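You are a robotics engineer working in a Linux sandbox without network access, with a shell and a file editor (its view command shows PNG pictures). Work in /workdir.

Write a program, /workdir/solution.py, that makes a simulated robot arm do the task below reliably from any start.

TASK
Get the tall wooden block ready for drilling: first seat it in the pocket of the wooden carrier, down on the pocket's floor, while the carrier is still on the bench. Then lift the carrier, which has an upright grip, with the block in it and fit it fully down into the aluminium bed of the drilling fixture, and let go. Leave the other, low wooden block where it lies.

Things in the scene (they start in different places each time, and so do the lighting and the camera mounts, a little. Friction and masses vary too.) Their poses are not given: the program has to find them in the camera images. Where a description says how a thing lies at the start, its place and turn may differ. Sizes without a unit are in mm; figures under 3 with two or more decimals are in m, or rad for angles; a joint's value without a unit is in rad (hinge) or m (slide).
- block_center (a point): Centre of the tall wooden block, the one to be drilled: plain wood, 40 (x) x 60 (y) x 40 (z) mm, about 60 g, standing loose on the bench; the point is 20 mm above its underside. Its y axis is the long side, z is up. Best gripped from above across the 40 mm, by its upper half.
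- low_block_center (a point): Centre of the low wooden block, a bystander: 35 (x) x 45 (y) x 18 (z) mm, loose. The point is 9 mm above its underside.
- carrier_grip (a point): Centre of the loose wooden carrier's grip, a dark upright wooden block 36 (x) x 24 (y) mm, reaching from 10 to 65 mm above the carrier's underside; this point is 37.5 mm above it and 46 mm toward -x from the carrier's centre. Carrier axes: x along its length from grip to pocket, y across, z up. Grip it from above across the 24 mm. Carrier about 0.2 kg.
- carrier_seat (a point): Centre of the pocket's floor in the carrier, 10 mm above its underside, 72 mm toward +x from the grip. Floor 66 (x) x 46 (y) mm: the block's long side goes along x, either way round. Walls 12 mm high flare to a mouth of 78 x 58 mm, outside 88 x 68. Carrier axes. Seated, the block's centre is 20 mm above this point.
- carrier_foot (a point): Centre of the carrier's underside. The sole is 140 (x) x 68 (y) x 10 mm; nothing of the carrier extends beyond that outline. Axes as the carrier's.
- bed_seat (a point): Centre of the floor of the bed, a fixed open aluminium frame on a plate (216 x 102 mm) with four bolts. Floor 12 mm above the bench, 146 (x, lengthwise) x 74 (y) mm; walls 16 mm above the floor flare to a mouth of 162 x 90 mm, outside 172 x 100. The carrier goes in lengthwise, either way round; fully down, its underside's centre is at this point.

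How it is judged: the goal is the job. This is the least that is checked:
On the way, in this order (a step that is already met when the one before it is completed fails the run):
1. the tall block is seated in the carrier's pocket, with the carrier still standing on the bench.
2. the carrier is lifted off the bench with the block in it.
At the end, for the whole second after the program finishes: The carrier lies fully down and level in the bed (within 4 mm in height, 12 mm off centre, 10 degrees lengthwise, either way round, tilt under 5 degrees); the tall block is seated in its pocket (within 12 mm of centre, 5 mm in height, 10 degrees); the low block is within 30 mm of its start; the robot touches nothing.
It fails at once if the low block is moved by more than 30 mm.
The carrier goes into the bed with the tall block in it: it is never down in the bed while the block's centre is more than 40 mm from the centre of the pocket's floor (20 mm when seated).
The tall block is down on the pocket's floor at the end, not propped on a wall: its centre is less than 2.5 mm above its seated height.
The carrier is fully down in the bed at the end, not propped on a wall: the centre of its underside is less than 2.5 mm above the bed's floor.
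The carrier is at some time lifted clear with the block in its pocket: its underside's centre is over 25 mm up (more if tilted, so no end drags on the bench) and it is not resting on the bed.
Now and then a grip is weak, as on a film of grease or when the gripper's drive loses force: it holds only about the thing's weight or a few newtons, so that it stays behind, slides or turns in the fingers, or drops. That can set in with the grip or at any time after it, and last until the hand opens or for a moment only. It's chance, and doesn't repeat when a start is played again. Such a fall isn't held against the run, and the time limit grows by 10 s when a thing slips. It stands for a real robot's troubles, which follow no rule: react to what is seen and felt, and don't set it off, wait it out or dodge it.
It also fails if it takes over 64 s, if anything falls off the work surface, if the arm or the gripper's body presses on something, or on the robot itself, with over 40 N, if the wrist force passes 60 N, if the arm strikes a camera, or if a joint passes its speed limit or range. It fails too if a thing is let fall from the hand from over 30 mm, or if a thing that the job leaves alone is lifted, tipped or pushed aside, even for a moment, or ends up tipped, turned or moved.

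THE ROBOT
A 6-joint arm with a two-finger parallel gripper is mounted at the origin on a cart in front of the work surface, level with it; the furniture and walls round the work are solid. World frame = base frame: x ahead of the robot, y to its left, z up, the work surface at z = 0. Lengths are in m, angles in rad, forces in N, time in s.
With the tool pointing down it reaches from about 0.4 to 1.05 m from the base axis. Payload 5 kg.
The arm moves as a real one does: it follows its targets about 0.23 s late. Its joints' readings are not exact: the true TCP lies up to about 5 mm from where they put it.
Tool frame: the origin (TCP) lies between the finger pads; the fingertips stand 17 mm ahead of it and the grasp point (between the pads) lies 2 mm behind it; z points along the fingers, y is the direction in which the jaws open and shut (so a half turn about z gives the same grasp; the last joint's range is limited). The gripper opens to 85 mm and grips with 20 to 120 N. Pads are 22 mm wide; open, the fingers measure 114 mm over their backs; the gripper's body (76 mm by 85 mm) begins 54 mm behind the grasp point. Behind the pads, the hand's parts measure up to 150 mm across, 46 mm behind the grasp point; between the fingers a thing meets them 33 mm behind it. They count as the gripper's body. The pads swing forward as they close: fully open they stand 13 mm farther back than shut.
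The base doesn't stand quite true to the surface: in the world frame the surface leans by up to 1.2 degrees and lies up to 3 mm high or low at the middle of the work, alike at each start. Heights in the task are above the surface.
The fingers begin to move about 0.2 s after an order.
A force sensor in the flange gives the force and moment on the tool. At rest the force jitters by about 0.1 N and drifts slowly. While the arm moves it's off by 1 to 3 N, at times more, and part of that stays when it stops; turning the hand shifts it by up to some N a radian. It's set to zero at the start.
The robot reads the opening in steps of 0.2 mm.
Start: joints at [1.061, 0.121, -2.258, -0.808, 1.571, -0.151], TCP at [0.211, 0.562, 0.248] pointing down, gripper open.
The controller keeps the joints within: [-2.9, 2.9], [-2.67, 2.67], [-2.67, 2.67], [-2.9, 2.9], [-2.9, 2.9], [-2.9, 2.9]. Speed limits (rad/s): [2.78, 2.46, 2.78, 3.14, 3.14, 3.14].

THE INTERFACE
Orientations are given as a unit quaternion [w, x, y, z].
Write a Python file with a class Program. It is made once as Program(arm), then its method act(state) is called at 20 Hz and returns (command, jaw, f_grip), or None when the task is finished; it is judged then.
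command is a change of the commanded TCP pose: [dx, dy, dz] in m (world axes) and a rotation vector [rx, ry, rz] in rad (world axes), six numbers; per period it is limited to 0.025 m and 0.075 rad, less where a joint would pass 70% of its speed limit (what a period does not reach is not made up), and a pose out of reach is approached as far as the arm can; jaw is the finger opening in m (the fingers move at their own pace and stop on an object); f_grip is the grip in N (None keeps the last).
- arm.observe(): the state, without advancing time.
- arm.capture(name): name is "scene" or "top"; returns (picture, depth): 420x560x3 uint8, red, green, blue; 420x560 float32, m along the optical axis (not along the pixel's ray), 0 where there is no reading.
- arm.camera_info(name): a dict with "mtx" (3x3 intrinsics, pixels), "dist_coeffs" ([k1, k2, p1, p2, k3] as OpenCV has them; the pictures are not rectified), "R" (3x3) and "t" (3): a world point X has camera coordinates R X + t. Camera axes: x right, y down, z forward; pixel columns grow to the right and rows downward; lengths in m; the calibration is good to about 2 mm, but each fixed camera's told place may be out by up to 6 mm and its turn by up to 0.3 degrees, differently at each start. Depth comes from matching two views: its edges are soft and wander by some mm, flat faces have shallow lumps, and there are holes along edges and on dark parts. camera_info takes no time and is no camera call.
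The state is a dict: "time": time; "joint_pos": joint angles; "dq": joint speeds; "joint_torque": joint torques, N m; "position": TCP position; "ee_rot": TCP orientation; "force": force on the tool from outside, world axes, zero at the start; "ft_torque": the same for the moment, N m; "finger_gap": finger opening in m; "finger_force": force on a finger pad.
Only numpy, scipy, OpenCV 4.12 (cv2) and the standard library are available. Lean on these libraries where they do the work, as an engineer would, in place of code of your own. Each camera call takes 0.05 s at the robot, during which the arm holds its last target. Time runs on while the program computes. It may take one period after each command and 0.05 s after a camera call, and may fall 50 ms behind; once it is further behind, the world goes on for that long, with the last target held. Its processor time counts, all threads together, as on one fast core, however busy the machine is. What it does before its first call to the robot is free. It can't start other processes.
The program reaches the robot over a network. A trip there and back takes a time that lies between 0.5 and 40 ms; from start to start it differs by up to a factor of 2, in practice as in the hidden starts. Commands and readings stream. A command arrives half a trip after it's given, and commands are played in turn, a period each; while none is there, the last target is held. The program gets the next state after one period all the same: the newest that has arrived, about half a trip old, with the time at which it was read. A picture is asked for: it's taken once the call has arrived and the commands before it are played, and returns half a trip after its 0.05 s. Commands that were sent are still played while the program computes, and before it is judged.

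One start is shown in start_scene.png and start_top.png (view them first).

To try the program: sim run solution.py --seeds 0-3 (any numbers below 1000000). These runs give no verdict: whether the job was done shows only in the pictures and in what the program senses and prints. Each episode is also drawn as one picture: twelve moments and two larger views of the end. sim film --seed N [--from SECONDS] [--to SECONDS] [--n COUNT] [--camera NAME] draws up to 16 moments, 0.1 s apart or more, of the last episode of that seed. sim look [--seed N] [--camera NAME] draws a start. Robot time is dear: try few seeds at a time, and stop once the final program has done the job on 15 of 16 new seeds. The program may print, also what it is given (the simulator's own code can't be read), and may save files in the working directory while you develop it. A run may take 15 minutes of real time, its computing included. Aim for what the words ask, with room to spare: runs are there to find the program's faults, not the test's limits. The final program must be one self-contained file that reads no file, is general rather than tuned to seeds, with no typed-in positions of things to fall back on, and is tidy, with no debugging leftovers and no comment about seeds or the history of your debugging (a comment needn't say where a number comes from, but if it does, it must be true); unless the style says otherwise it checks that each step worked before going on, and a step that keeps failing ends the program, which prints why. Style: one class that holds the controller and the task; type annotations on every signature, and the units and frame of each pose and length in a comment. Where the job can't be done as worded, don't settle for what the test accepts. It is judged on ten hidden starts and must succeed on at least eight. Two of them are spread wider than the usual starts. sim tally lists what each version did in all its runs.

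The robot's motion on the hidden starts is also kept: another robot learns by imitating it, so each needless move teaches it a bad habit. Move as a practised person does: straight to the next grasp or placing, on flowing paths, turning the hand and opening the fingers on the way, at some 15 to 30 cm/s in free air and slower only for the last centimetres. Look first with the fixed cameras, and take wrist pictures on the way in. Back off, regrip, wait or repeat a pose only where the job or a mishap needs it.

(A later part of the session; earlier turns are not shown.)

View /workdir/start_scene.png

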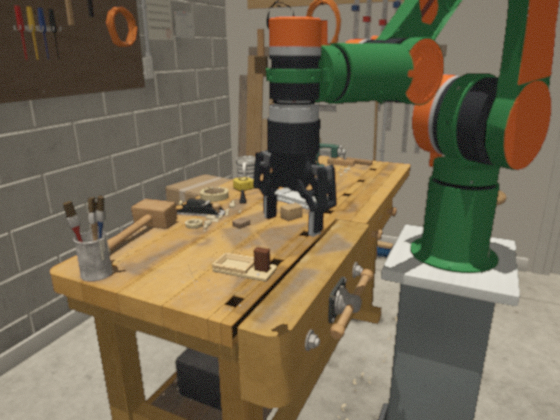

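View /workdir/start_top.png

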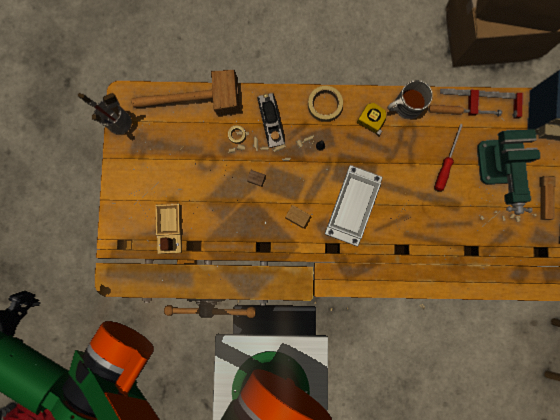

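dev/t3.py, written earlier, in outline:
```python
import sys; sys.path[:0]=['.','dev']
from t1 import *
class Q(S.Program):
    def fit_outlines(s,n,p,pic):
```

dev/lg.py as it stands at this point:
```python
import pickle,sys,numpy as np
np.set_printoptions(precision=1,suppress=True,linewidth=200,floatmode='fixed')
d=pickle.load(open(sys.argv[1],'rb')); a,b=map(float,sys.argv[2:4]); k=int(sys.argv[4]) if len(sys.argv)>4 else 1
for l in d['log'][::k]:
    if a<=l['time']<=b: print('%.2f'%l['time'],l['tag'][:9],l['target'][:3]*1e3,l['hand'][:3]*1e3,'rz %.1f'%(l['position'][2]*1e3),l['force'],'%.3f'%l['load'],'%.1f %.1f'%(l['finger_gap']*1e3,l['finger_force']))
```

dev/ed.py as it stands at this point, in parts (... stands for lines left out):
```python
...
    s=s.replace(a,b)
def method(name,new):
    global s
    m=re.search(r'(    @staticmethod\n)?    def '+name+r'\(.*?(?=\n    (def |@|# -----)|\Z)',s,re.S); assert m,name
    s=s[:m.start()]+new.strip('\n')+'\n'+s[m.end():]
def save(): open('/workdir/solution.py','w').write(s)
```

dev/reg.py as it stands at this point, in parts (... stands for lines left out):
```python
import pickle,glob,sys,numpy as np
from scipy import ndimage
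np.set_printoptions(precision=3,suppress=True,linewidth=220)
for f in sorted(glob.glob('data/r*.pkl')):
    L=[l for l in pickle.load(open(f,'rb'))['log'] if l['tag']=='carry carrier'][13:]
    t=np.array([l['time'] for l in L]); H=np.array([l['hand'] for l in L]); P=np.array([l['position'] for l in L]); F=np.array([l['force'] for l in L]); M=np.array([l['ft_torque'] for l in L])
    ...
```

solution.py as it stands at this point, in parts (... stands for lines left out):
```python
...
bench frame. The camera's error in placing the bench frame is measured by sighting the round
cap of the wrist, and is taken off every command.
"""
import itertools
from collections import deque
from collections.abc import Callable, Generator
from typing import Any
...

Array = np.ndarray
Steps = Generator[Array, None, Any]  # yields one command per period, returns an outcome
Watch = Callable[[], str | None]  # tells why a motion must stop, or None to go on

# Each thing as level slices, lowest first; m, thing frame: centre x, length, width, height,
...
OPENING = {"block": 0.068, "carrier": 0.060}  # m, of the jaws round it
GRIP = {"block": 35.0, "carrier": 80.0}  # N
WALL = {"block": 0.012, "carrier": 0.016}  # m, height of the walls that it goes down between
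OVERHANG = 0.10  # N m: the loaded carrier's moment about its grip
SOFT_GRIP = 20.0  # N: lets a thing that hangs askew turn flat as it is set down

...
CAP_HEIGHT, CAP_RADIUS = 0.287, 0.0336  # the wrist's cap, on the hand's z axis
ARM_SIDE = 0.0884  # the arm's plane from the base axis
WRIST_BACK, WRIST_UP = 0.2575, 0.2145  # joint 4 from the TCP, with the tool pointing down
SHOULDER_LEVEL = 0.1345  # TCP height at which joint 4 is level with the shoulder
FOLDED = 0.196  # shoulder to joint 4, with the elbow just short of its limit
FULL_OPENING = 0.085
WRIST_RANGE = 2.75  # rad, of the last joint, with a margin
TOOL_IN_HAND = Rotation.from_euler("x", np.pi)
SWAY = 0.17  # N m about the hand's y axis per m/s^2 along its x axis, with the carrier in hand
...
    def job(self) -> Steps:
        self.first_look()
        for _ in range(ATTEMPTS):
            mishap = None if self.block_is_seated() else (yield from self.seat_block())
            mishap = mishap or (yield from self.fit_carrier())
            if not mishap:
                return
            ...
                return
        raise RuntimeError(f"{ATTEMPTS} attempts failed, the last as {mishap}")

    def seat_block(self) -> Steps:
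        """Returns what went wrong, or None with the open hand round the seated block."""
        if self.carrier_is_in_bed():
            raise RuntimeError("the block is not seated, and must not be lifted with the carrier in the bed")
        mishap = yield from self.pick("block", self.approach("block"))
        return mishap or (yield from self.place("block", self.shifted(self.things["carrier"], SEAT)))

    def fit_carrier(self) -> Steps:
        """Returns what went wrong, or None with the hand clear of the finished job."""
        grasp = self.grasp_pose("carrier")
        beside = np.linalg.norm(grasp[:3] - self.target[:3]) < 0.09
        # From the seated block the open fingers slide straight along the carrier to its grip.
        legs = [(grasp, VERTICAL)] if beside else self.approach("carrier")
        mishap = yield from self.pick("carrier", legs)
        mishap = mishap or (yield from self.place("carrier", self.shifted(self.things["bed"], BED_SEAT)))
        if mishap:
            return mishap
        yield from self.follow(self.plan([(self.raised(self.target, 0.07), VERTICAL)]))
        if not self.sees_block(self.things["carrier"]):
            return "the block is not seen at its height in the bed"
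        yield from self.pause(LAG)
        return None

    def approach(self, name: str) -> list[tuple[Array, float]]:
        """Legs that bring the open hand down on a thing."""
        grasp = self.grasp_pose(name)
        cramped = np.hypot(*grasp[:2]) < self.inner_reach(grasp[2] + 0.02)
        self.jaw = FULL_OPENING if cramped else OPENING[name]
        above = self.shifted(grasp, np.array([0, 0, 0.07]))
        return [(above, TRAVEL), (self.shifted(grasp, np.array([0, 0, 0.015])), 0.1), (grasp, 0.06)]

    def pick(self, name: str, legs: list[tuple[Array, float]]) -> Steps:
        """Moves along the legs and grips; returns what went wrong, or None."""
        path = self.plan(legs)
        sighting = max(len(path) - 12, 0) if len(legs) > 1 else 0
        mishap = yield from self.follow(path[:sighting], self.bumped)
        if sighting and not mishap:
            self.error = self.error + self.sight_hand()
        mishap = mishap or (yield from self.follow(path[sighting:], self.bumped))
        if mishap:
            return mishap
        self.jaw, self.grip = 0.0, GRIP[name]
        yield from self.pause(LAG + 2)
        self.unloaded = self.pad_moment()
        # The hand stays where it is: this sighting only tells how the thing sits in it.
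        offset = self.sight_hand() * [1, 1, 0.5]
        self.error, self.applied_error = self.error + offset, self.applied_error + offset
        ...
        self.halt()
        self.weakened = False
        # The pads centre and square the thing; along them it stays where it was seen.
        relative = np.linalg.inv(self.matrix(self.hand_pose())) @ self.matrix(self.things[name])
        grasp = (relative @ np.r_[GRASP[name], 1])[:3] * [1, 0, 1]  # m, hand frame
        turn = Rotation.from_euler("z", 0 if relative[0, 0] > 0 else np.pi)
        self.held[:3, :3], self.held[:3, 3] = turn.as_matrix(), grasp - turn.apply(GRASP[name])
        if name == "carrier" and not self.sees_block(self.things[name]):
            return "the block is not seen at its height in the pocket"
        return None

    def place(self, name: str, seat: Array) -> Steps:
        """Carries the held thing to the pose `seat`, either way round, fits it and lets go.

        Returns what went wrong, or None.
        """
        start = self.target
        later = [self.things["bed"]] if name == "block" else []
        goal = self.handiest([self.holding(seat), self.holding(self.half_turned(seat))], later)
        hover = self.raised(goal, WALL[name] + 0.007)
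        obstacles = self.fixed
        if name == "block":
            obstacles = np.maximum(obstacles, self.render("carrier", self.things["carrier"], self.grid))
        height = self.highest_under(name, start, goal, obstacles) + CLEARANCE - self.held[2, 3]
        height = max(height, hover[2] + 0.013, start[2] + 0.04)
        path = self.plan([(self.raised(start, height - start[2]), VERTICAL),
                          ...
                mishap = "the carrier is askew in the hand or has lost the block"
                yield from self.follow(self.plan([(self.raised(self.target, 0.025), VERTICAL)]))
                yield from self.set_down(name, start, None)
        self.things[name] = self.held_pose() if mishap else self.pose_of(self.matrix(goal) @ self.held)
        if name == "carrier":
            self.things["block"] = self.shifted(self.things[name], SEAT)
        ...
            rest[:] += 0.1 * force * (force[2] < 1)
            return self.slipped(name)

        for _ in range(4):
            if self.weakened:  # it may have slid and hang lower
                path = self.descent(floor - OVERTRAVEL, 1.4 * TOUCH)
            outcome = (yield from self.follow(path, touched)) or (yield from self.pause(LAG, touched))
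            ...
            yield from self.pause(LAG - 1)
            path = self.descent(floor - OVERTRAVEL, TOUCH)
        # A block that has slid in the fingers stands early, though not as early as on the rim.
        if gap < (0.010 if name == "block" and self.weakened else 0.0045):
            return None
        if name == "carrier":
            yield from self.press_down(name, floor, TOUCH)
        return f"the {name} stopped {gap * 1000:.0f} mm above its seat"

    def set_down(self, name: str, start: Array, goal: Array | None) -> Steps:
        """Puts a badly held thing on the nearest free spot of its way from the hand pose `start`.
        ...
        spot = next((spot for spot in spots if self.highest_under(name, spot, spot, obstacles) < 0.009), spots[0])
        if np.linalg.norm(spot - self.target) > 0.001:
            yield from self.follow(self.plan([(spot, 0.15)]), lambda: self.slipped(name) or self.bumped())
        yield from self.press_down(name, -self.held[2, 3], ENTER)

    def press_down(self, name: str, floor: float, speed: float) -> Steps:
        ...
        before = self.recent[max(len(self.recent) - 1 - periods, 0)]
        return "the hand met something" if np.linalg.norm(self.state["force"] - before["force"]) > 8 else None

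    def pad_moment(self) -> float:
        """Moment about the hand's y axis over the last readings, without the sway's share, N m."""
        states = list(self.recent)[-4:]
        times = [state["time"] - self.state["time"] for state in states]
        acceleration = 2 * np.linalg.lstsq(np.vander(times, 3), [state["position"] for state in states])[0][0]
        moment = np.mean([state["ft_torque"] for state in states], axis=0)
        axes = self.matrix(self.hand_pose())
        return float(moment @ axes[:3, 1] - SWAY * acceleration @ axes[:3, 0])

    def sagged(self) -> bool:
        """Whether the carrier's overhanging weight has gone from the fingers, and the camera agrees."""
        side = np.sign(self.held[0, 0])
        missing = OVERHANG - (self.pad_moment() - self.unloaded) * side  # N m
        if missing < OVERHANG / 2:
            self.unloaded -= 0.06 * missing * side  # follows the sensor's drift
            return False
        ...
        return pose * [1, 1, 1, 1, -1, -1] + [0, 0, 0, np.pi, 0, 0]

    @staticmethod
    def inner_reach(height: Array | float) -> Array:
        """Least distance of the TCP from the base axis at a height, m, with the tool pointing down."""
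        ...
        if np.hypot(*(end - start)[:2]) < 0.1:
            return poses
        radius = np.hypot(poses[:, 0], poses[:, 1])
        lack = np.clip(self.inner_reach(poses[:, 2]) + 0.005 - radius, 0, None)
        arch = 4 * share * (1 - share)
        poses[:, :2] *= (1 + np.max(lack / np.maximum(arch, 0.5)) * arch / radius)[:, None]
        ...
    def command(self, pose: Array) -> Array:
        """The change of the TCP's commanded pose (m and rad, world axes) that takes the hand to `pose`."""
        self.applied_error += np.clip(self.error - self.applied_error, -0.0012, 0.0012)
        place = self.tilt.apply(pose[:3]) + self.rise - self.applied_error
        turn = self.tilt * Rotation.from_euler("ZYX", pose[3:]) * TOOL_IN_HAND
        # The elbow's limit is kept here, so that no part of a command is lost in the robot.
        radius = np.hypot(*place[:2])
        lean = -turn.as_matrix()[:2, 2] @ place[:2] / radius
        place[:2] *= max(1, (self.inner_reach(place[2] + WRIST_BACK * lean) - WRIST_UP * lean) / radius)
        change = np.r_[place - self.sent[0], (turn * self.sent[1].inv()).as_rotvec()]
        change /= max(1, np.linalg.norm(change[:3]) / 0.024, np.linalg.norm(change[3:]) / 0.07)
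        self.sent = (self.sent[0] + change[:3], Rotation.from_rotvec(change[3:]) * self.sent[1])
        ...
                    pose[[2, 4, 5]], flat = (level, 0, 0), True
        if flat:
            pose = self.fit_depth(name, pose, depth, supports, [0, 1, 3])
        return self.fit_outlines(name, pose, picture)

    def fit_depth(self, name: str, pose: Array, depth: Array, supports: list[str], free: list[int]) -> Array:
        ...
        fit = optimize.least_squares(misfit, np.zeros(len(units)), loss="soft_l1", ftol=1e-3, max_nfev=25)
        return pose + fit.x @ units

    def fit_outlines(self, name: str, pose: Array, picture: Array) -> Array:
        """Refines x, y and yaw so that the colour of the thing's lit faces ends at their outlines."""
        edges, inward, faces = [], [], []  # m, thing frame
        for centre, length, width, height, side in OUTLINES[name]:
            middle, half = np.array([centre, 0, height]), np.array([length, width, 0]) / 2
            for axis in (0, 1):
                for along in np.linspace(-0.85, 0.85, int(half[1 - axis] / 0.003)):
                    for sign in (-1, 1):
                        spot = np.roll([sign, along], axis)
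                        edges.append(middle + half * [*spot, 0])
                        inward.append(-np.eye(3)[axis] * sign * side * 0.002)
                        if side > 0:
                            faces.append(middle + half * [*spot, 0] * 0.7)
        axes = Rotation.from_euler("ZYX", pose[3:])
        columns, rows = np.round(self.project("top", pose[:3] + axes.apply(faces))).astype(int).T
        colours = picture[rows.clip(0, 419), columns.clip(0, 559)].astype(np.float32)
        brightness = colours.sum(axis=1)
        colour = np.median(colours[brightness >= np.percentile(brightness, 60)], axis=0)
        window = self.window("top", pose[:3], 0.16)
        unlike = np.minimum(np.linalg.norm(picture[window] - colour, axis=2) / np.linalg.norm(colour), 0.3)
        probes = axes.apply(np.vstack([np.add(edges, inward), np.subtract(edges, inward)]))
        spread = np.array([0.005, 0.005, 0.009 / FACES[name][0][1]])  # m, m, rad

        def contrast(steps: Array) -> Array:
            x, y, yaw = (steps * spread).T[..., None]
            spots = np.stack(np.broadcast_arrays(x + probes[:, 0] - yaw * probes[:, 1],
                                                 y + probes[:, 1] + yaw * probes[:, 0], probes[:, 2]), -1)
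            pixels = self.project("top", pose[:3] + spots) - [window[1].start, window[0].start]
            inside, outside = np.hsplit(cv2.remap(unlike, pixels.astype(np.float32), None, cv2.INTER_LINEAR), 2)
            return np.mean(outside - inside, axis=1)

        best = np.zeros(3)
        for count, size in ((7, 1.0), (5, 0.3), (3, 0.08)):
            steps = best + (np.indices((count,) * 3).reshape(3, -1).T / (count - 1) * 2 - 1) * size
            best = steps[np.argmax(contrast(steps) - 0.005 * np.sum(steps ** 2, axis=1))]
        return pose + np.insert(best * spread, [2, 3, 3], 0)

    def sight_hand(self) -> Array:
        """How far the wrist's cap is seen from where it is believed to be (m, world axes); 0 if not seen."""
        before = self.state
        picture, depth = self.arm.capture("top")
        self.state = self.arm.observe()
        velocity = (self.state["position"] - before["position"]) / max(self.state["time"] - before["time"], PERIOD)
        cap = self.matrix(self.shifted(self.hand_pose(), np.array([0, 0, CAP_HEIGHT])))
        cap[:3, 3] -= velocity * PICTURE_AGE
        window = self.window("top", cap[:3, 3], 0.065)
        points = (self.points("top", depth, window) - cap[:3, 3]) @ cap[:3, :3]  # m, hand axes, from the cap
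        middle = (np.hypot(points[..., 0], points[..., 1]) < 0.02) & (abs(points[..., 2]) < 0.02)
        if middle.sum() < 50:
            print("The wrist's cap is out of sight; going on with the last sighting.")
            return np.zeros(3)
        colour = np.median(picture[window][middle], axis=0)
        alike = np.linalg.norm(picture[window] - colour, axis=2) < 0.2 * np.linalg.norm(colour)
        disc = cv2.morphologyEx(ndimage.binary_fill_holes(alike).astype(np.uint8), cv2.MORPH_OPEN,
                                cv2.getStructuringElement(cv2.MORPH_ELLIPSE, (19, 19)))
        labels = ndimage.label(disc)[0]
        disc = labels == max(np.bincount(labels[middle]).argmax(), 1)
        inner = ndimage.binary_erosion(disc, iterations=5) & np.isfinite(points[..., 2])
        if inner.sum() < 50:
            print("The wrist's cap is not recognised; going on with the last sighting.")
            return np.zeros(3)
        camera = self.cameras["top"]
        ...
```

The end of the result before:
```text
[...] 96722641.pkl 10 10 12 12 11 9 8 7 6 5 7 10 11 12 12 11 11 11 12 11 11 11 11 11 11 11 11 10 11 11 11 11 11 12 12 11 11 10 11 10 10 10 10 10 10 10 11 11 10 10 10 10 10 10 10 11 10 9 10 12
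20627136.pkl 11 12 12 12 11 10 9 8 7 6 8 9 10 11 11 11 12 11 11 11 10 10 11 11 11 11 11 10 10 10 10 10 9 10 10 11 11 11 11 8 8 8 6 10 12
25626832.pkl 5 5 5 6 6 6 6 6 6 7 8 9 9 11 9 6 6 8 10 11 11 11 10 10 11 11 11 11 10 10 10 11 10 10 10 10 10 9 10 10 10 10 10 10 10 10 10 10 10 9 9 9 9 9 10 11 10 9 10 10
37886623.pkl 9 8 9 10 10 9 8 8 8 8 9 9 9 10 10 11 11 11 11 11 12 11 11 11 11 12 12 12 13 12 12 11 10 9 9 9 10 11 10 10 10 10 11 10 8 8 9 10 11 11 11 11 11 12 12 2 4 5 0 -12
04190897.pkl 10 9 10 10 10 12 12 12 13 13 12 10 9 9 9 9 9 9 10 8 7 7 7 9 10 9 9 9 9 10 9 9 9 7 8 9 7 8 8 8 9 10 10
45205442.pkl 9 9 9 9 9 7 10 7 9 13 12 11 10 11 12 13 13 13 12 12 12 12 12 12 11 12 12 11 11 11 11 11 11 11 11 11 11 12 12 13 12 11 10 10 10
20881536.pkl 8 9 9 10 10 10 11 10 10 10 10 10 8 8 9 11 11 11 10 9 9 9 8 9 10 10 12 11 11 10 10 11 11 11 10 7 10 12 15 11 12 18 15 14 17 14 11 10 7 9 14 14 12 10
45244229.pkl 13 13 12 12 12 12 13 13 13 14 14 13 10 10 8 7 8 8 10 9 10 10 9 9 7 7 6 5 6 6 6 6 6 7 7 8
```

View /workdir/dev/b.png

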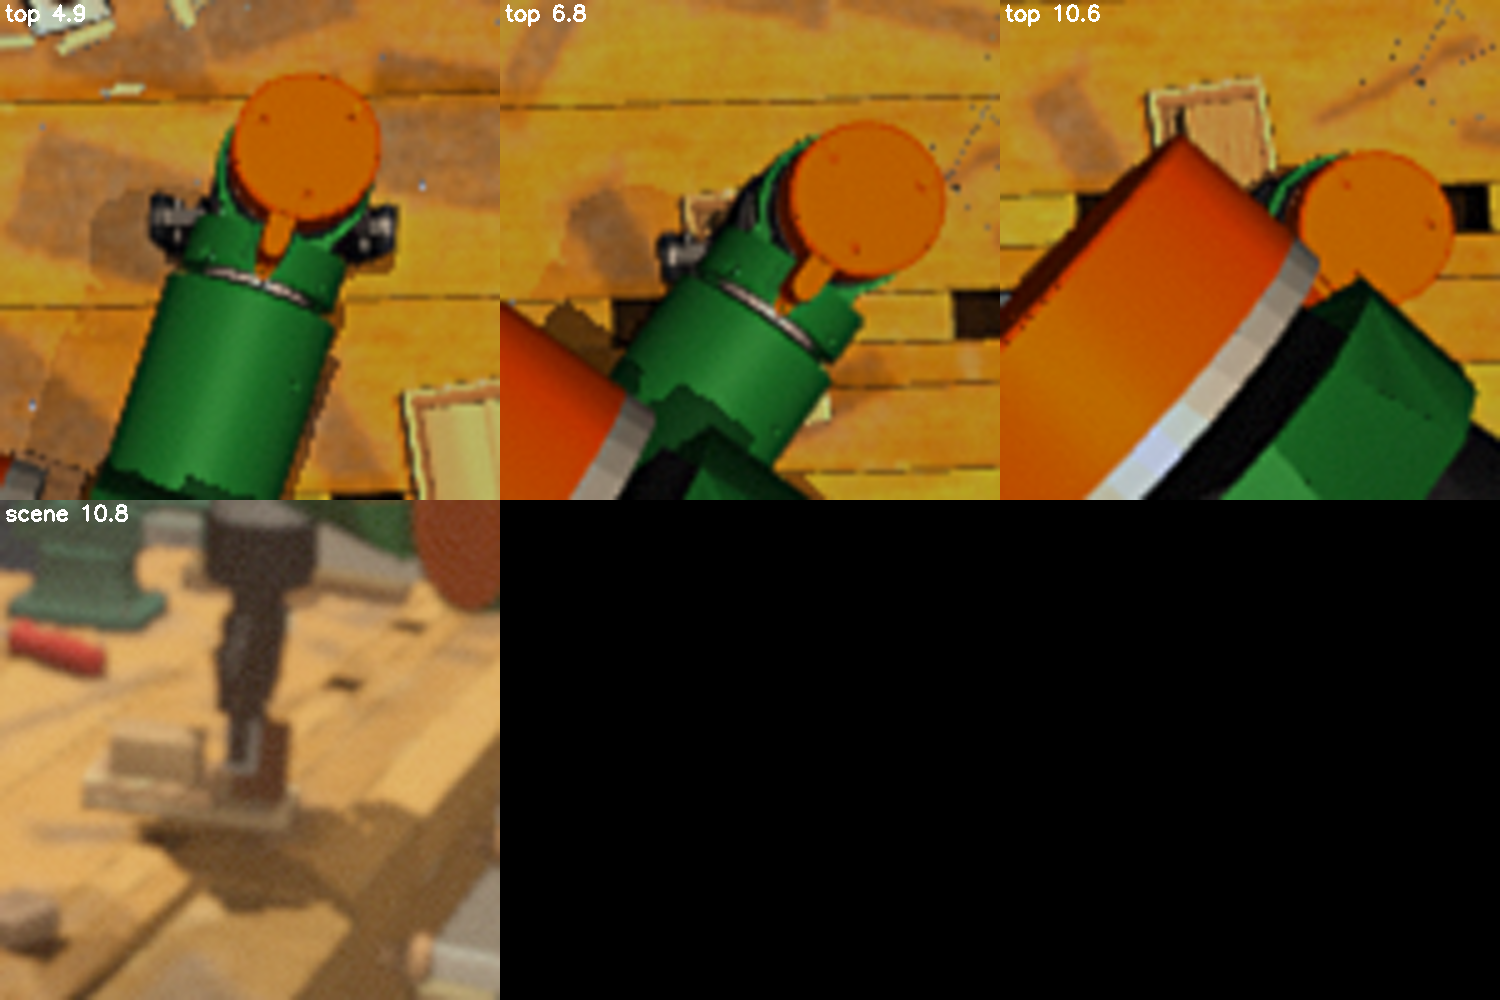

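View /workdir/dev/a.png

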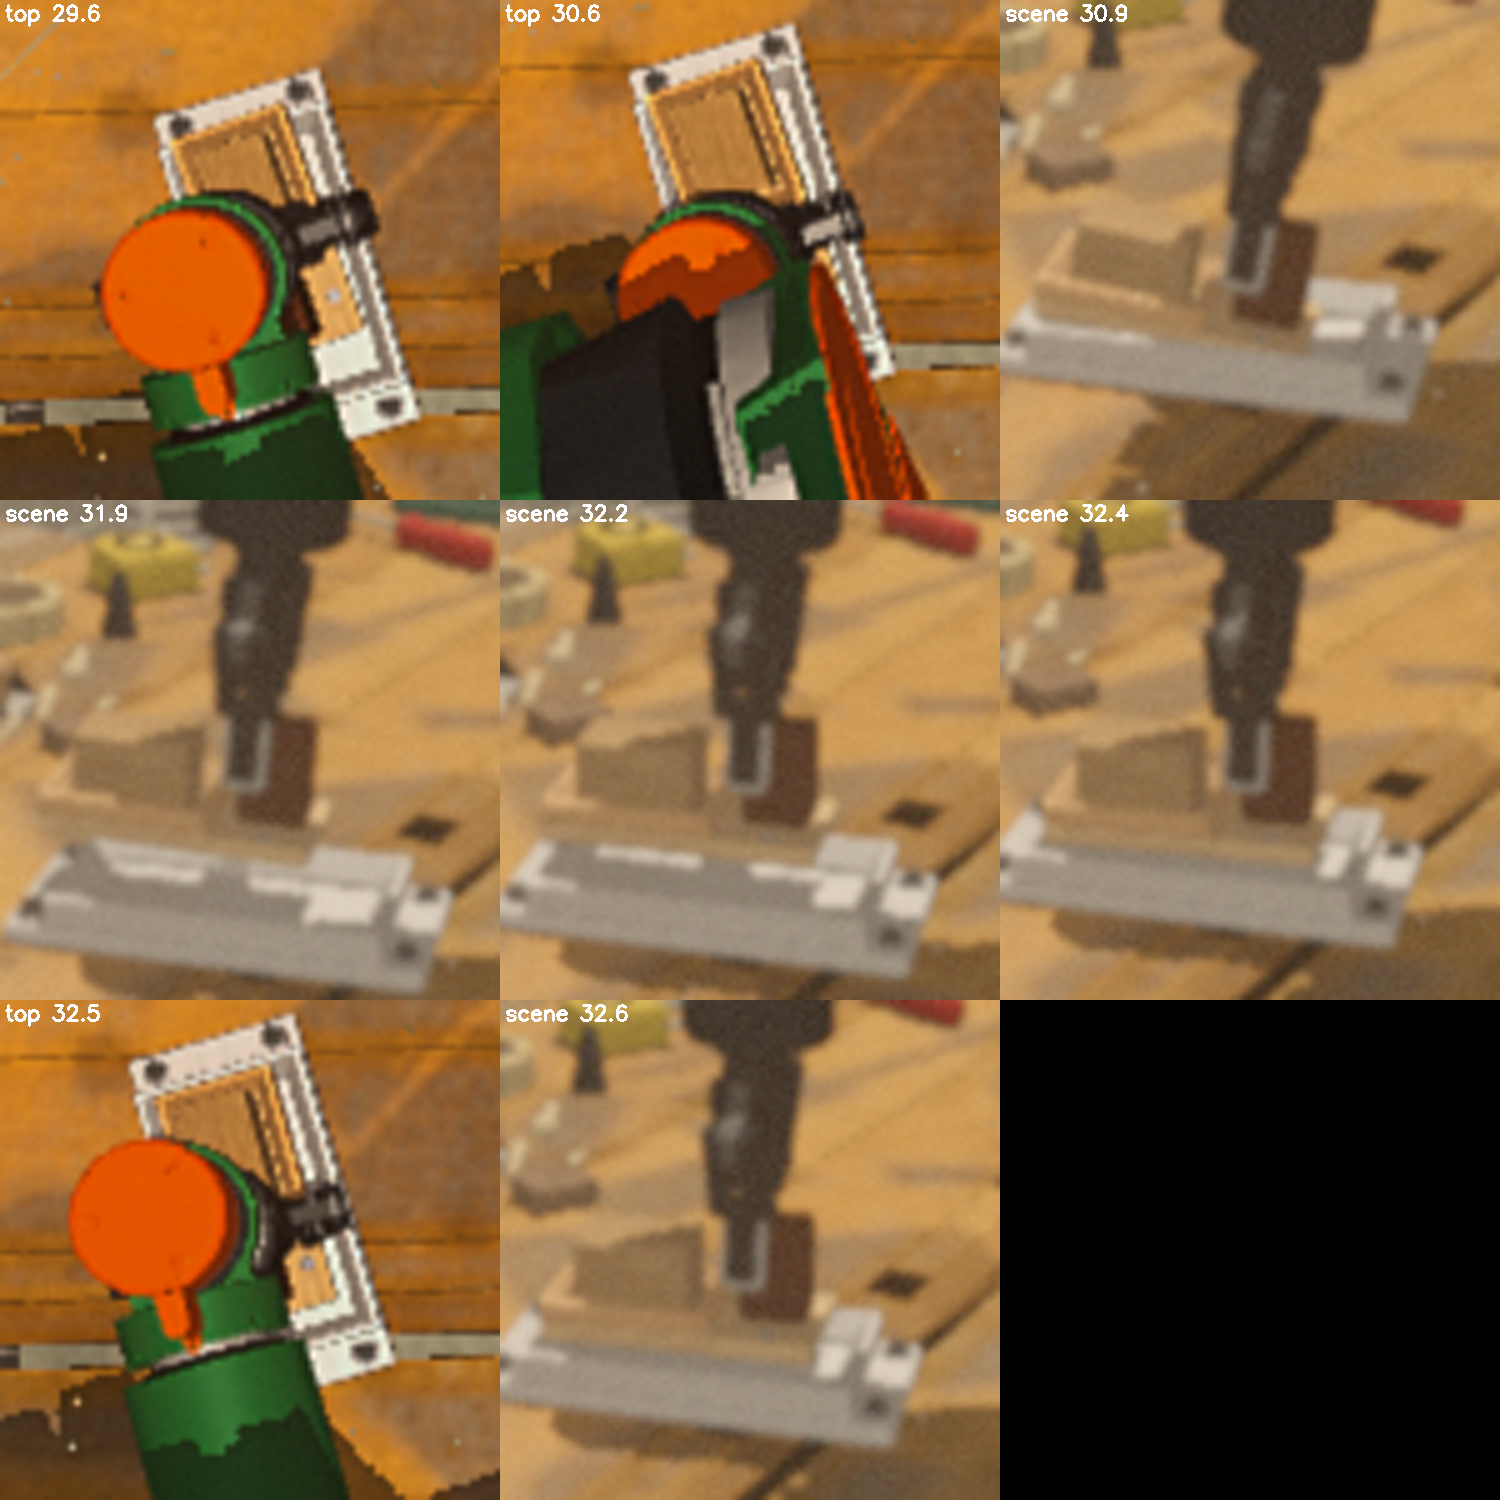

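```bash
cd /workdir; cp solution.py dev/sol_v3.py; python3 - <<'E'
import sys; sys.path.insert(0,'dev')
import ed
from ed import *
def drop(name):
    m=re.search(r'(    @staticmethod\n)?    def '+name+r'\(.*?\n(?=    (def |@|# -----))',ed.s,re.S); ed.s=ed.s[:m.start()]+ed.s[m.end():]
rep('import itertools\n','')
rep('SHOULDER_LEVEL = 0.1345  # TCP height at which joint 4 is level with the shoulder\n','SHOULDER_HEIGHT = 0.349\n')
rep('FULL_OPENING = 0.085\n','SENSOR_UP = 0.2  # the force sensor, on the hand\'s z axis\nFULL_OPENING = 0.085\n')
rep('OVERHANG = ','PITCHES = np.linspace(-0.32, 0.32, 9)  # rad, about the jaws\' axis: leaning reaches nearer the base\nOVERHANG = ')
rep("Watch = Callable","Handling = tuple[float, Array, Array, Array]  # cost, hand poses at grasp and at seat, the seated pose\nWatch = Callable")
method('seat_block','''
    def seat_block(self) -> Steps:
        """Returns what went wrong, or None with the open hand round the seated block."""
        if self.carrier_is_in_bed():
            raise RuntimeError("the block is not seated, and must not be lifted with the carrier in the bed")
        later = self.handlings("carrier")

        def cost(way: Handling) -> float:
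            onward = min(effort + 2 * abs(grasp[3] - way[2][3]) for effort, grasp, *_ in later)
            return way[0] + abs(way[1][3] - self.target[3]) + onward

        _, grasp, _, seat = min(self.handlings("block"), key=cost)
        return (yield from self.pick("block", grasp)) or (yield from self.place("block", seat))
''')
method('fit_carrier','''
    def fit_carrier(self) -> Steps:
        """Returns what went wrong, or None with the hand clear of the finished job."""
        _, grasp, _, seat = min(self.handlings("carrier"), key=lambda way: way[0] + 2 * abs(way[1][3] - self.target[3]))
        mishap = (yield from self.pick("carrier", grasp)) or (yield from self.place("carrier", seat))
        if mishap:
            return mishap
        yield from self.follow(self.plan([(self.shifted(self.target, np.array([0, 0, 0.07])), VERTICAL)]))
        if not self.sees_block(self.things["carrier"]):
            return "the block is not seen at its height in the bed"
        yield from self.pause(LAG)
        return None
''')
method('approach','''
    def approach(self, grasp: Array) -> list[tuple[Array, float]]:
        """Legs that bring the open hand to a grasp pose."""
        if np.linalg.norm(grasp[:3] - self.target[:3]) < 0.09 and abs(grasp[3] - self.target[3]) < 0.3:
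            return [(grasp, VERTICAL)]  # from the seated block, straight along the carrier to its grip
        above, near = (self.shifted(grasp, np.array([0, 0, height])) for height in (0.07, 0.015))
        rise = [(self.raised(self.target, above[2] - self.target[2]), VERTICAL)] if self.target[2] < 0.09 else []
        return rise + [(above, TRAVEL), (near, 0.1), (grasp, 0.06)]
''')
rep('''    def pick(self, name: str, legs: list[tuple[Array, float]]) -> Steps:
        """Moves along the legs and grips; returns what went wrong, or None."""
        path = self.plan(legs)
''','''    def pick(self, name: str, grasp: Array) -> Steps:
        """Takes the hand to the pose `grasp` and grips; returns what went wrong, or None."""
        cramped = self.shortfall(self.raised(grasp, 0.015)) > 0
        self.jaw = FULL_OPENING if cramped else OPENING[name]
        legs = self.approach(grasp)
        path = self.plan(legs)
''')
i=ed.s.index('        relative = np.linalg.inv(self.matrix(self.hand_pose()))'); j=ed.s.index('        if name == "carrier" and not self.sees_block(self.things[name])')
ed.s=ed.s[:i]+'''        thing = self.matrix(self.things[name])
        self.held = np.linalg.inv(self.matrix(grasp)) @ thing
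        off_centre = np.linalg.inv(self.matrix(self.hand_pose())) @ np.r_[grasp[:3], 1]  # m, hand frame
        self.held[[0, 2], 3] += off_centre[[0, 2]]
'''.replace('''        thing = self.matrix(self.things[name])
''','').replace('@ thing','@ self.matrix(self.things[name])')+ed.s[j:]
rep('''        later = [self.things["bed"]] if name == "block" else []
        goal = self.handiest([self.holding(seat), self.holding(self.half_turned(seat))], later)
''','''        goal = self.unwound(self.matrix(seat) @ np.linalg.inv(self.held))
''')
rep('to the pose `seat`, either way round, fits','to the pose `seat`, fits')
rep('self.held_pose() if mishap else self.pose_of(self.matrix(goal) @ self.held)','self.held_pose() if mishap else seat')
rep('+ CLEARANCE - self.held[2, 3]','+ CLEARANCE + goal[2] - seat[2]')
rep('self.press_down(name, -self.held[2, 3], ENTER)','self.press_down(name, self.hand_pose()[2] - self.held_pose()[2], ENTER)')
rep('for _ in range(4):\n            if self.weakened','for _ in range(3):\n            if self.weakened')
rep('''        if gap < (0.010 if name == "block" and self.weakened else 0.0045):
            return None
        if name == "carrier":
            yield from self.press_down(name, floor, TOUCH)
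        return f"the {name} stopped {gap * 1000:.0f} mm above its seat"
''','''        allowed = 0.010 if name == "block" and self.weakened else 0.0045
        if gap > allowed and name == "carrier":
            yield from self.press_down(name, floor, TOUCH)
            gap = self.hand_pose()[2] - floor
        return None if gap <= allowed else f"the {name} stopped {gap * 1000:.0f} mm above its seat"
''')
for n in('inner_reach','holding','grasp_pose'): drop(n)
method('handiest','''
    def handlings(self, name: str) -> list[Handling]:
        """The ways to grip a thing and seat it, costed by their turning, leaning and lack of reach."""
        support, spot = ("carrier", SEAT) if name == "block" else ("bed", BED_SEAT)
        seat = self.shifted(self.things[support], spot)
        ways = []
        for pitch in PITCHES:
            for yaw in (0, np.pi):
                hold = self.matrix(self.raised(np.r_[GRASP[name], yaw, pitch, 0], 0.011 * abs(pitch)))
                grasp = self.unwound(self.matrix(self.things[name]) @ hold)
                for seated in (seat, self.half_turned(seat)):
                    goal = self.unwound(self.matrix(seated) @ hold)
                    stops = np.array([self.raised(grasp, 0.015), self.raised(goal, 0.025)])
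                    cost = (abs(goal[3] - grasp[3]) + 4 * abs(pitch)
                            + np.clip(self.shortfall(stops) + 0.003, 0, None) @ [150, 400]
                            + 100 * np.sum(abs(self.heading(stops) - stops[:, 3]) > WRIST_RANGE))
                    ways.append((float(cost), grasp, goal, seated))
        return ways

    def unwound(self, frame: Array) -> Array:
        """A hand frame as a pose, with the yaw in the turn that the last joint covers."""
        pose = self.pose_of(frame)
        pose[3] -= 2 * np.pi * np.round((pose[3] - self.heading(pose)) / (2 * np.pi))
        return pose

    @staticmethod
    def heading(points: Array) -> Array:
        """The first joint's angle (rad) that puts points (m) in the arm's plane."""
        x, y = points[..., 0], points[..., 1]
        return np.arctan2(y, x) - np.arcsin(ARM_SIDE / np.hypot(x, y))

    def shortfall(self, poses: Array) -> Array:
        """By how much hand poses are too near the base for the elbow to fold, m; negative in reach."""
        up = (self.tilt * Rotation.from_euler("ZYX", poses[..., 3:])).apply([0, 0, 1])
        wrist = self.tilt.apply(poses[..., :3]) + self.rise - self.applied_error + WRIST_UP * up  # world frame
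        heading = self.heading(wrist)
        lean = np.arctan2(up[..., 0] * np.cos(heading) + up[..., 1] * np.sin(heading), up[..., 2])
        out = wrist[..., 0] * np.cos(heading) + wrist[..., 1] * np.sin(heading) - WRIST_BACK * np.cos(lean)
        over = wrist[..., 2] + WRIST_BACK * np.sin(lean) - SHOULDER_HEIGHT
        return np.sqrt(np.clip(FOLDED ** 2 - over ** 2, 0, None)) - out
''')
rep('np.clip(self.inner_reach(poses[:, 2]) + 0.005 - radius, 0, None)','np.clip(self.shortfall(poses) + 0.005, 0, None)')
i=ed.s.index('        place = self.tilt.apply(pose[:3]) + self.rise - self.applied_error'); j=ed.s.index('        change = np.r_[place - self.sent[0]')
ed.s=ed.s[:i]+'''        place = self.tilt.apply(pose[:3]) + self.rise - self.applied_error
        # The elbow's limit is kept here, so that no part of a command is lost in the robot.
        place[:2] *= 1 + max(self.shortfall(pose), 0) / np.hypot(*place[:2])
        turn = self.tilt * Rotation.from_euler("ZYX", pose[3:]) * TOOL_IN_HAND
'''+ed.s[j:]
method('pad_moment','''
    def pad_moment(self) -> float:
        """Moment of the load about the hand's y axis over the last readings, without its sway, N m."""
        states = list(self.recent)[-4:]
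        times = [state["time"] - self.state["time"] for state in states]
        acceleration = 2 * np.linalg.lstsq(np.vander(times, 3), [state["position"] for state in states])[0][0]
        force, moment = (np.mean([state[key] for state in states], axis=0) for key in ("force", "ft_torque"))
        x, y, z = self.matrix(self.hand_pose())[:3, :3].T
        return float((moment + np.cross(SENSOR_UP * z, force * [0, 0, 1])) @ y - SWAY * acceleration @ x)
''')
rep('if missing < OVERHANG / 2:','if missing < 0.65 * OVERHANG:')
method('fit_outlines','''
    def fit_outlines(self, name: str, pose: Array, picture: Array) -> Array:
        """Refines x, y and yaw so that the colour of the thing's lit faces ends at their outlines."""
        edges, inward, faces = [], [], []  # m, thing frame
        for centre, length, width, height, side in OUTLINES[name]:
            middle, half = np.array([centre, 0, height]), np.array([length, width, 0]) / 2
            for axis in (0, 1):
                for along in np.linspace(-0.85, 0.85, int(half[1 - axis] / 0.003)):
                    for sign in (-1, 1):
                        spot = half * [*np.roll([sign, along], axis), 0]
                        edges.append(middle + spot)
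                        inward.append(-np.eye(3)[axis] * sign * side)
                        if side > 0:
                            faces.append(middle + 0.7 * spot)
        spread = np.array([0.005, 0.005, 0.009 / FACES[name][0][1]])
        return self.fit_edges(pose, np.array(edges), np.array(inward), np.array(faces), spread, (7, 7, 7), picture)[0]

    def fit_edges(self, pose: Array, edges: Array, inward: Array, faces: Array, spread: Array,
                  counts: tuple[int, int, int], picture: Array) -> tuple[Array, float]:
        """Moves a pose so that in the top picture the colour at `faces` ends at `edges`.

        These are points (m) in the pose's frame; `inward` are the edges' unit normals. The search
        tries `counts` values within `spread` of x, y (m) and yaw (rad), then narrows. Returns the
        pose and the share of the edges that show.
        """
        axes = Rotation.from_euler("ZYX", pose[3:])
        columns, rows = np.round(self.project("top", pose[:3] + axes.apply(faces))).astype(int).T
        colours = picture[rows.clip(0, 419), columns.clip(0, 559)].astype(np.float32)
        brightness = colours.sum(axis=1)
        colour = np.median(colours[brightness >= np.percentile(brightness, 60)], axis=0)
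        window = self.window("top", pose[:3], 0.16)
        unlike = np.minimum(np.linalg.norm(picture[window] - colour, axis=2) / np.linalg.norm(colour), 0.3)
        probes = axes.apply(np.vstack([edges + 0.002 * inward, edges - 0.002 * inward]))

        def contrast(steps: Array) -> Array:
            x, y, yaw = (steps * spread).T[..., None]
            spots = np.stack(np.broadcast_arrays(x + probes[:, 0] - yaw * probes[:, 1],
                                                 y + probes[:, 1] + yaw * probes[:, 0], probes[:, 2]), -1)
            pixels = self.project("top", pose[:3] + spots) - [window[1].start, window[0].start]
            inside, outside = np.hsplit(cv2.remap(unlike, pixels.astype(np.float32), None, cv2.INTER_LINEAR), 2)
            return outside - inside

        best, size = np.zeros(3), 1.0
        for shape in (counts, (5, 5, 5), (3, 3, 3)):
            steps = best + size * np.stack(np.meshgrid(*(np.linspace(-1, 1, n) for n in shape)), -1).reshape(-1, 3)
            best = steps[np.argmax(contrast(steps).mean(axis=1) - 0.005 * np.sum(steps ** 2, axis=1))]
            size *= 1.8 / (shape[0] - 1) if shape is counts else 0.27
        return pose + np.insert(best * spread, [2, 3, 3], 0), float(np.mean(contrast(best[None]) > 0.1))
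''')
method('sight_hand','''
    def sight_hand(self) -> Array:
        """How far the wrist's cap is seen from where it is believed to be (m, world axes); 0 if hidden."""
        before = self.state
        picture, depth = self.arm.capture("top")
        self.state = self.arm.observe()
        velocity = (self.state["position"] - before["position"]) / max(self.state["time"] - before["time"], PERIOD)
        believed = self.shifted(self.hand_pose(), np.array([0, 0, CAP_HEIGHT]))
        believed[:3] -= velocity * PICTURE_AGE
        points = self.points("top", depth, self.window("top", believed[:3], 0.04)).reshape(-1, 3)
        points = (points - believed[:3]) @ self.matrix(believed)[:3, :3]  # m, hand axes, from the cap
        face = points[(np.hypot(points[:, 0], points[:, 1]) < 0.02) & (abs(points[:, 2]) < 0.02)]
        if len(face) > 50:
            cap = self.shifted(believed, np.array([0, 0, np.median(face[:, 2])]))
            angles = np.linspace(0, 2 * np.pi, 48, endpoint=False)
            ring = np.c_[np.cos(angles), np.sin(angles), np.zeros(48)]
            cap, showing = self.fit_edges(cap, CAP_RADIUS * ring, -ring, 0.014 * ring,
                                          np.array([0.018, 0.018, 0]), (19, 19, 1), picture)
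            if showing > 0.5:
                return self.tilt.apply(cap[:3] - believed[:3])
        print("The wrist's cap is hidden; going on with its last sighting.")
        return np.zeros(3)
''')
save()
E
cat > dev/t5.py <<'E'
import sys; sys.path[:0]=['.','dev']
from t3 import *
import sol_v3 as O
class N(S.Program):
    def fit_edges(s,*a): r=super().fit_edges(*a); s.sh=r[1]; return r
for f in sorted(glob.glob('data/r*.pkl')+glob.glob('data/old/r*.pkl')[4:9]):
    d,G=looks(f); e=pickle.load(open(f,'rb')); t=np.array([l['time'] for l in e['log']]); top=d['top']
    ps=[N(Arm(d)),O.Program(Arm(d))]
    for p in ps: p.state=d['state']; p.first_look()
    t0=time.process_time(); hs=[ps[0].handlings(n) for n in('block','carrier')]; print(f,'%.3f'%(time.process_time()-t0),[(min(h,key=lambda w:w[0])[0].__round__(1),min(h,key=lambda w:w[0])[1][4].round(2)) for h in hs])
    c=e['caps']
    for i,x in enumerate(c):
        if x[0]=='top' and sum(y[0]=='top' and y[1]==x[1] for y in c)==1:
            st=e['log'][min(np.searchsorted(t,x[1]+.01),len(t)-1)]; d['top']=[x[2]]; r=[]
            for p in ps: p.state=st; p.arm.observe=lambda:st; t0=time.process_time(); r.append(p.sight_hand()*1e3)
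            print('   %.1f'%x[1],r[0],r[0]-r[1],'%.2f'%ps[0].sh)
E
OMP_NUM_THREADS=1 python3 dev/t5.py; python3 dev/lg.py data/r1799217409520627136.pkl 11 14.2 | awk '{printf "%s/%s ",$(NF-1),$NF}'
```

```text
data/old/r1799216901924119295.pkl 0.012 [(1.1, np.float64(0.0)), (0.1, np.float64(0.0))]
   3.7 [-3.5  5.2  6.6] [ 0.4  0.2 -0. ] 0.98
   4.9 [-3.5  4.  -1.9] [0.2 0.2 0.2] 1.00
   7.3 [-4.  -3.1  3. ] [-0.2  0.3 -0.2] 0.96
   14.7 [-4.   3.   8.1] [ 0.1  0.  -0.2] 0.96
   15.9 [-2.4  2.9  0.2] [ 0.6 -0.3  0.4] 0.96
   20.0 [-4.4  9.6  3.1] [ 0.6  0.3 -0.1] 0.96
data/old/r1799216903352291086.pkl 0.012 [(0.7, np.float64(0.0)), (1.3, np.float64(0.0))]
   3.8 [-1.  -2.7  9.7] [ 0.3 -0.2  0.2] 0.94
   4.9 [ 0.9 -6.  -0.5] [ 0.1 -0.1 -0.3] 0.96
   8.4 [ 1.1 -4.4  3.2] [ 0.2 -0.2  0.1] 0.96
   15.2 [-0.1 -3.5  8.1] [-0.  -0.2  0.1] 0.96
   16.3 [ 0.7 -4.6 -3.2] [ 0.4  0.2 -0. ] 0.96
   19.7 [-1.5 -0.8  5.7] [ 0.5 -0.3 -0. ] 0.96
data/old/r1799216910375396540.pkl 0.012 [(0.4, np.float64(0.0)), (0.9, np.float64(0.0))]
   3.3 [ 2.4  3.  12.8] [0.  0.2 0.2] 0.94
   4.4 [4.4 0.  3.8] [0.1 0.5 0. ] 0.96
   6.2 [4.  4.5 5.7] [ 0.3 -0.2 -0.4] 0.96
   13.1 [ 3.9  4.1 12.7] [ 0.1  0.2 -0. ] 0.96
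   14.2 [3.6 0.  0.8] [ 0.   0.2 -0. ] 0.96
   17.2 [ 4.8 -9.9  9.3] [ 0.6  0.5 -0.7] 0.98
data/old/r1799217156187693438.pkl 0.012 [(0.0, np.float64(0.0)), (0.0, np.float64(0.0))]
   3.9 [ 2.4 -1.9 10.2] [ 0.5 -0.2  0.1] 0.94
   4.9 [ 3.6 -2.5  0.4] [ 0.8 -0.3 -0.3] 0.96
   7.0 [ 1.6 -1.1  1.9] [0.3 0.1 0. ] 0.94
   10.8 [ 2.  -1.5 -1.1] [0.2 0.  0.1] 0.96
   14.3 [ 5.6 -2.   1.8] [0.7 0.4 0. ] 0.98
data/old/r1799217171449452444.pkl 0.012 [(1.1, np.float64(0.16)), (0.1, np.float64(0.0))]
   3.4 [ 3.  -2.3 10.7] [-0.1 -0.3  0.4] 0.85
The wrist's cap is partly hidden; going on with the last sighting.
   4.5 [ 0.4 -3.5  2.6] [ 0.4 -3.5  2.6] 0.79
   6.8 [-0.  -2.9  3.5] [ 0.4 -0.3  0.1] 0.98
   10.6 [-0.4 -3.   4.2] [ 0.2 -0.1  0.4] 0.94
   14.4 [-0.4 -5.9  4.5] [0.5 0.1 0.3] 0.96
data/r1799217401096722641.pkl 0.011 [(0.8, np.float64(0.16)), (0.8, np.float64(0.0))]
   3.6 [-3.  -0.3 10.3] [ 0.2  0.2 -0. ] 0.98
The wrist's cap is partly hidden; going on with the last sighting.
   4.7 [-6.  -2.  -0.2] [-6.  -2.  -0.2] 0.73
   6.9 [-6.9 -0.9 -0.2] [ 0.4 -0.5 -0.4] 0.98
   10.8 [-8.  -0.9  0.5] [ 0.2 -0.5  0.2] 0.96
   14.7 [-6.  -4.  -0.3] [-0.   0.5 -0.4] 0.96
data/r1799217409520627136.pkl 0.012 [(0.7, np.float64(0.08)), (0.1, np.float64(0.0))]
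   3.1 [ 9.4  3.  12.2] [ 0.   0.  -0.1] 0.90
   4.2 [7.5 1.1 1.4] [ 0.1 -0.1  0. ] 1.00
   6.3 [ 7.1 -1.   4.3] [ 0.3 -0.2  0.4] 0.96
   10.3 [ 7.5 -0.9  2.7] [ 0.1 -0.3  0.2] 0.96
   13.3 [5.5 2.  3.3] [-0.1  0.1  0.6] 0.96
data/r1799217410325626832.pkl 0.012 [(0.2, np.float64(0.0)), (1.2, np.float64(0.24))]
   3.9 [-1.6 -2.8 12.8] [ 0.6 -0.1  0.1] 0.92
   4.9 [-0.5 -4.   2.2] [ 0.1  0.2 -0.2] 0.90
The wrist's cap is partly hidden; going on with the last sighting.
   6.8 [-1.1 -3.5  4.6] [-1.1 -3.5  4.6] 0.81
   10.6 [-1.5 -2.9  3.7] [-1.7  2.3  0.4] 0.69
   14.4 [ 0.9 -5.5  4.6] [0.5 0.4 0.2] 0.96
data/r1799217414437886623.pkl 0.012 [(0.3, np.float64(0.0)), (0.9, np.float64(0.16))]
   3.2 [-0.5 -0.4  9.1] [ 0.6  0.1 -0.1] 0.94
   4.2 [ 0.4 -1.1 -0.8] [ 0.1  0.2 -0.1] 0.94
   7.0 [-2.  -0.5 -1.1] [ 1.1 -0.  -0.2] 0.96
   10.6 [-1.6 -1.1 -3. ] [-0.2  0.1  0.1] 0.96
   14.1 [ 2.  -1.1 -0.2] [ 0.4  0.3 -0.1] 0.94
   20.9 [-0.  -0.3  7.5] [-0.2  0.1 -0.2] 0.96
   21.9 [ 1.1 -0.9 -1. ] [ 0.1 -0.7 -0.2] 0.96
   23.4 [ 1.5 -0.5 -0.1] [ 0.2 -0.3 -0.3] 0.98
   29.6 [4.8 0.4 8.4] [ 0.3  0.1 -0.8] 0.96
The wrist's cap is hidden; going on with its last sighting.
The wrist's cap is not recognised; going on with the last sighting.
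   30.6 [0. 0. 0.] [0. 0. 0.] 0.25
   32.5 [ 1.1 -0.9 -1.3] [ 0.1 -0.2  0.1] 0.96
data/r1799217416904190897.pkl 0.012 [(1.1, np.float64(0.0)), (0.5, np.float64(0.0))]
   3.5 [-1.   2.1  8.4] [ 0.5 -0.4  0.1] 0.90
   4.5 [ 0.4  1.1 -2.3] [-0.8 -0.7  0.2] 0.79
   7.7 [1.1 0.9 0.3] [ 0.  -0.2  0.3] 0.96
   11.7 [ 1.6  1.6 -3.1] [0.3 0.1 0. ] 0.96
   14.7 [-2.5  2.  -2.7] [ 0.3  0.4 -0. ] 0.85
data/r1799217425845205442.pkl 0.011 [(0.4, np.float64(0.0)), (1.1, np.float64(0.0))]
   3.5 [-4.5  4.6 13.6] [-0.2 -0.1 -0.1] 0.94
   4.5 [-3.6  4.1  4.4] [-0.1 -0.   0.2] 0.96
   6.2 [-2.9  3.6  7.1] [ 0.2 -0.5  0.2] 0.96
   10.5 [-3.1  3.6  3. ] [ 0.1 -0.1  0.1] 0.96
   13.6 [-3.1  6.1  5.2] [ 0.  -0.  -0.2] 0.96
data/r1799217427220881536.pkl 0.011 [(1.2, np.float64(0.0)), (0.2, np.float64(0.0))]
   3.7 [ 2.4  0.1 11.1] [0.6 0.  0. ] 0.98
   4.7 [ 3.1 -0.4  2.8] [ 0.  -0.   0.4] 0.96
   8.8 [4.  1.6 0.5] [ 0.4 -0.2  0.1] 0.96
   12.2 [ 3.5  1.1 -0.3] [ 0.2  0.1 -0.4] 0.96
   15.8 [0.4 0.  2.7] [ 0.1 -0.2  0.1] 0.94
data/r1799217434845244229.pkl 0.011 [(2.7, np.float64(0.32)), (1.1, np.float64(0.08))]
   3.7 [ 2.8  2.2 16.8] [ 0.4 -0.1 -0. ] 0.85
The wrist's cap is partly hidden; going on with the last sighting.
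   4.7 [-1.6  2.1  6.5] [-1.6  2.1  6.5] 0.67
   9.4 [-0.9  1.2  5.5] [ 0.2 -0.2  0.1] 0.96
   13.2 [-0.4  1.6  5.4] [0.9 0.4 0. ] 0.90
   15.7 [ 0.9 -0.4  6.3] [ 0.4 -0.3 -0.1] 0.88
22.8/78.2 22.8/78.2 22.8/78.2 22.8/78.2 22.8/78.2 22.8/78.2 22.8/78.3 22.8/78.3 22.8/78.3 22.8/78.4 22.8/78.5 22.8/78.4 22.8/78.4 22.8/78.4 22.8/78.4 22.8/78.4 22.8/78.4 22.8/78.4 22.8/78.4 22.8/78.4 22.8/78.4 22.8/78.4 22.8/78.4 22.8/78.4 22.8/78.4 22.8/78.4 22.8/78.4 22.8/78.4 22.8/78.4 22.8/78.4 22.8/78.4 22.8/78.4 22.8/78.4 22.8/78.4 22.8/78.4 22.8/78.4 22.8/78.4 22.8/78.4 22.8/78.4 22.8/78.4 22.8/78.4 22.8/75.8 22.8/79.1 22.8/79.1 22.8/79.1 22.8/79.1 22.8/79.1 22.8/79.1 22.8/79.1 22.8/79.1 22.8/79.1 22.8/79.1 22.8/79.1 22.8/79.1 22.8/79.1 22.8/79.1 22.8/79.1 22.8/79.1 22.8/79.1 22.8/79.1 22.8/79.1 22.8/79.1
```

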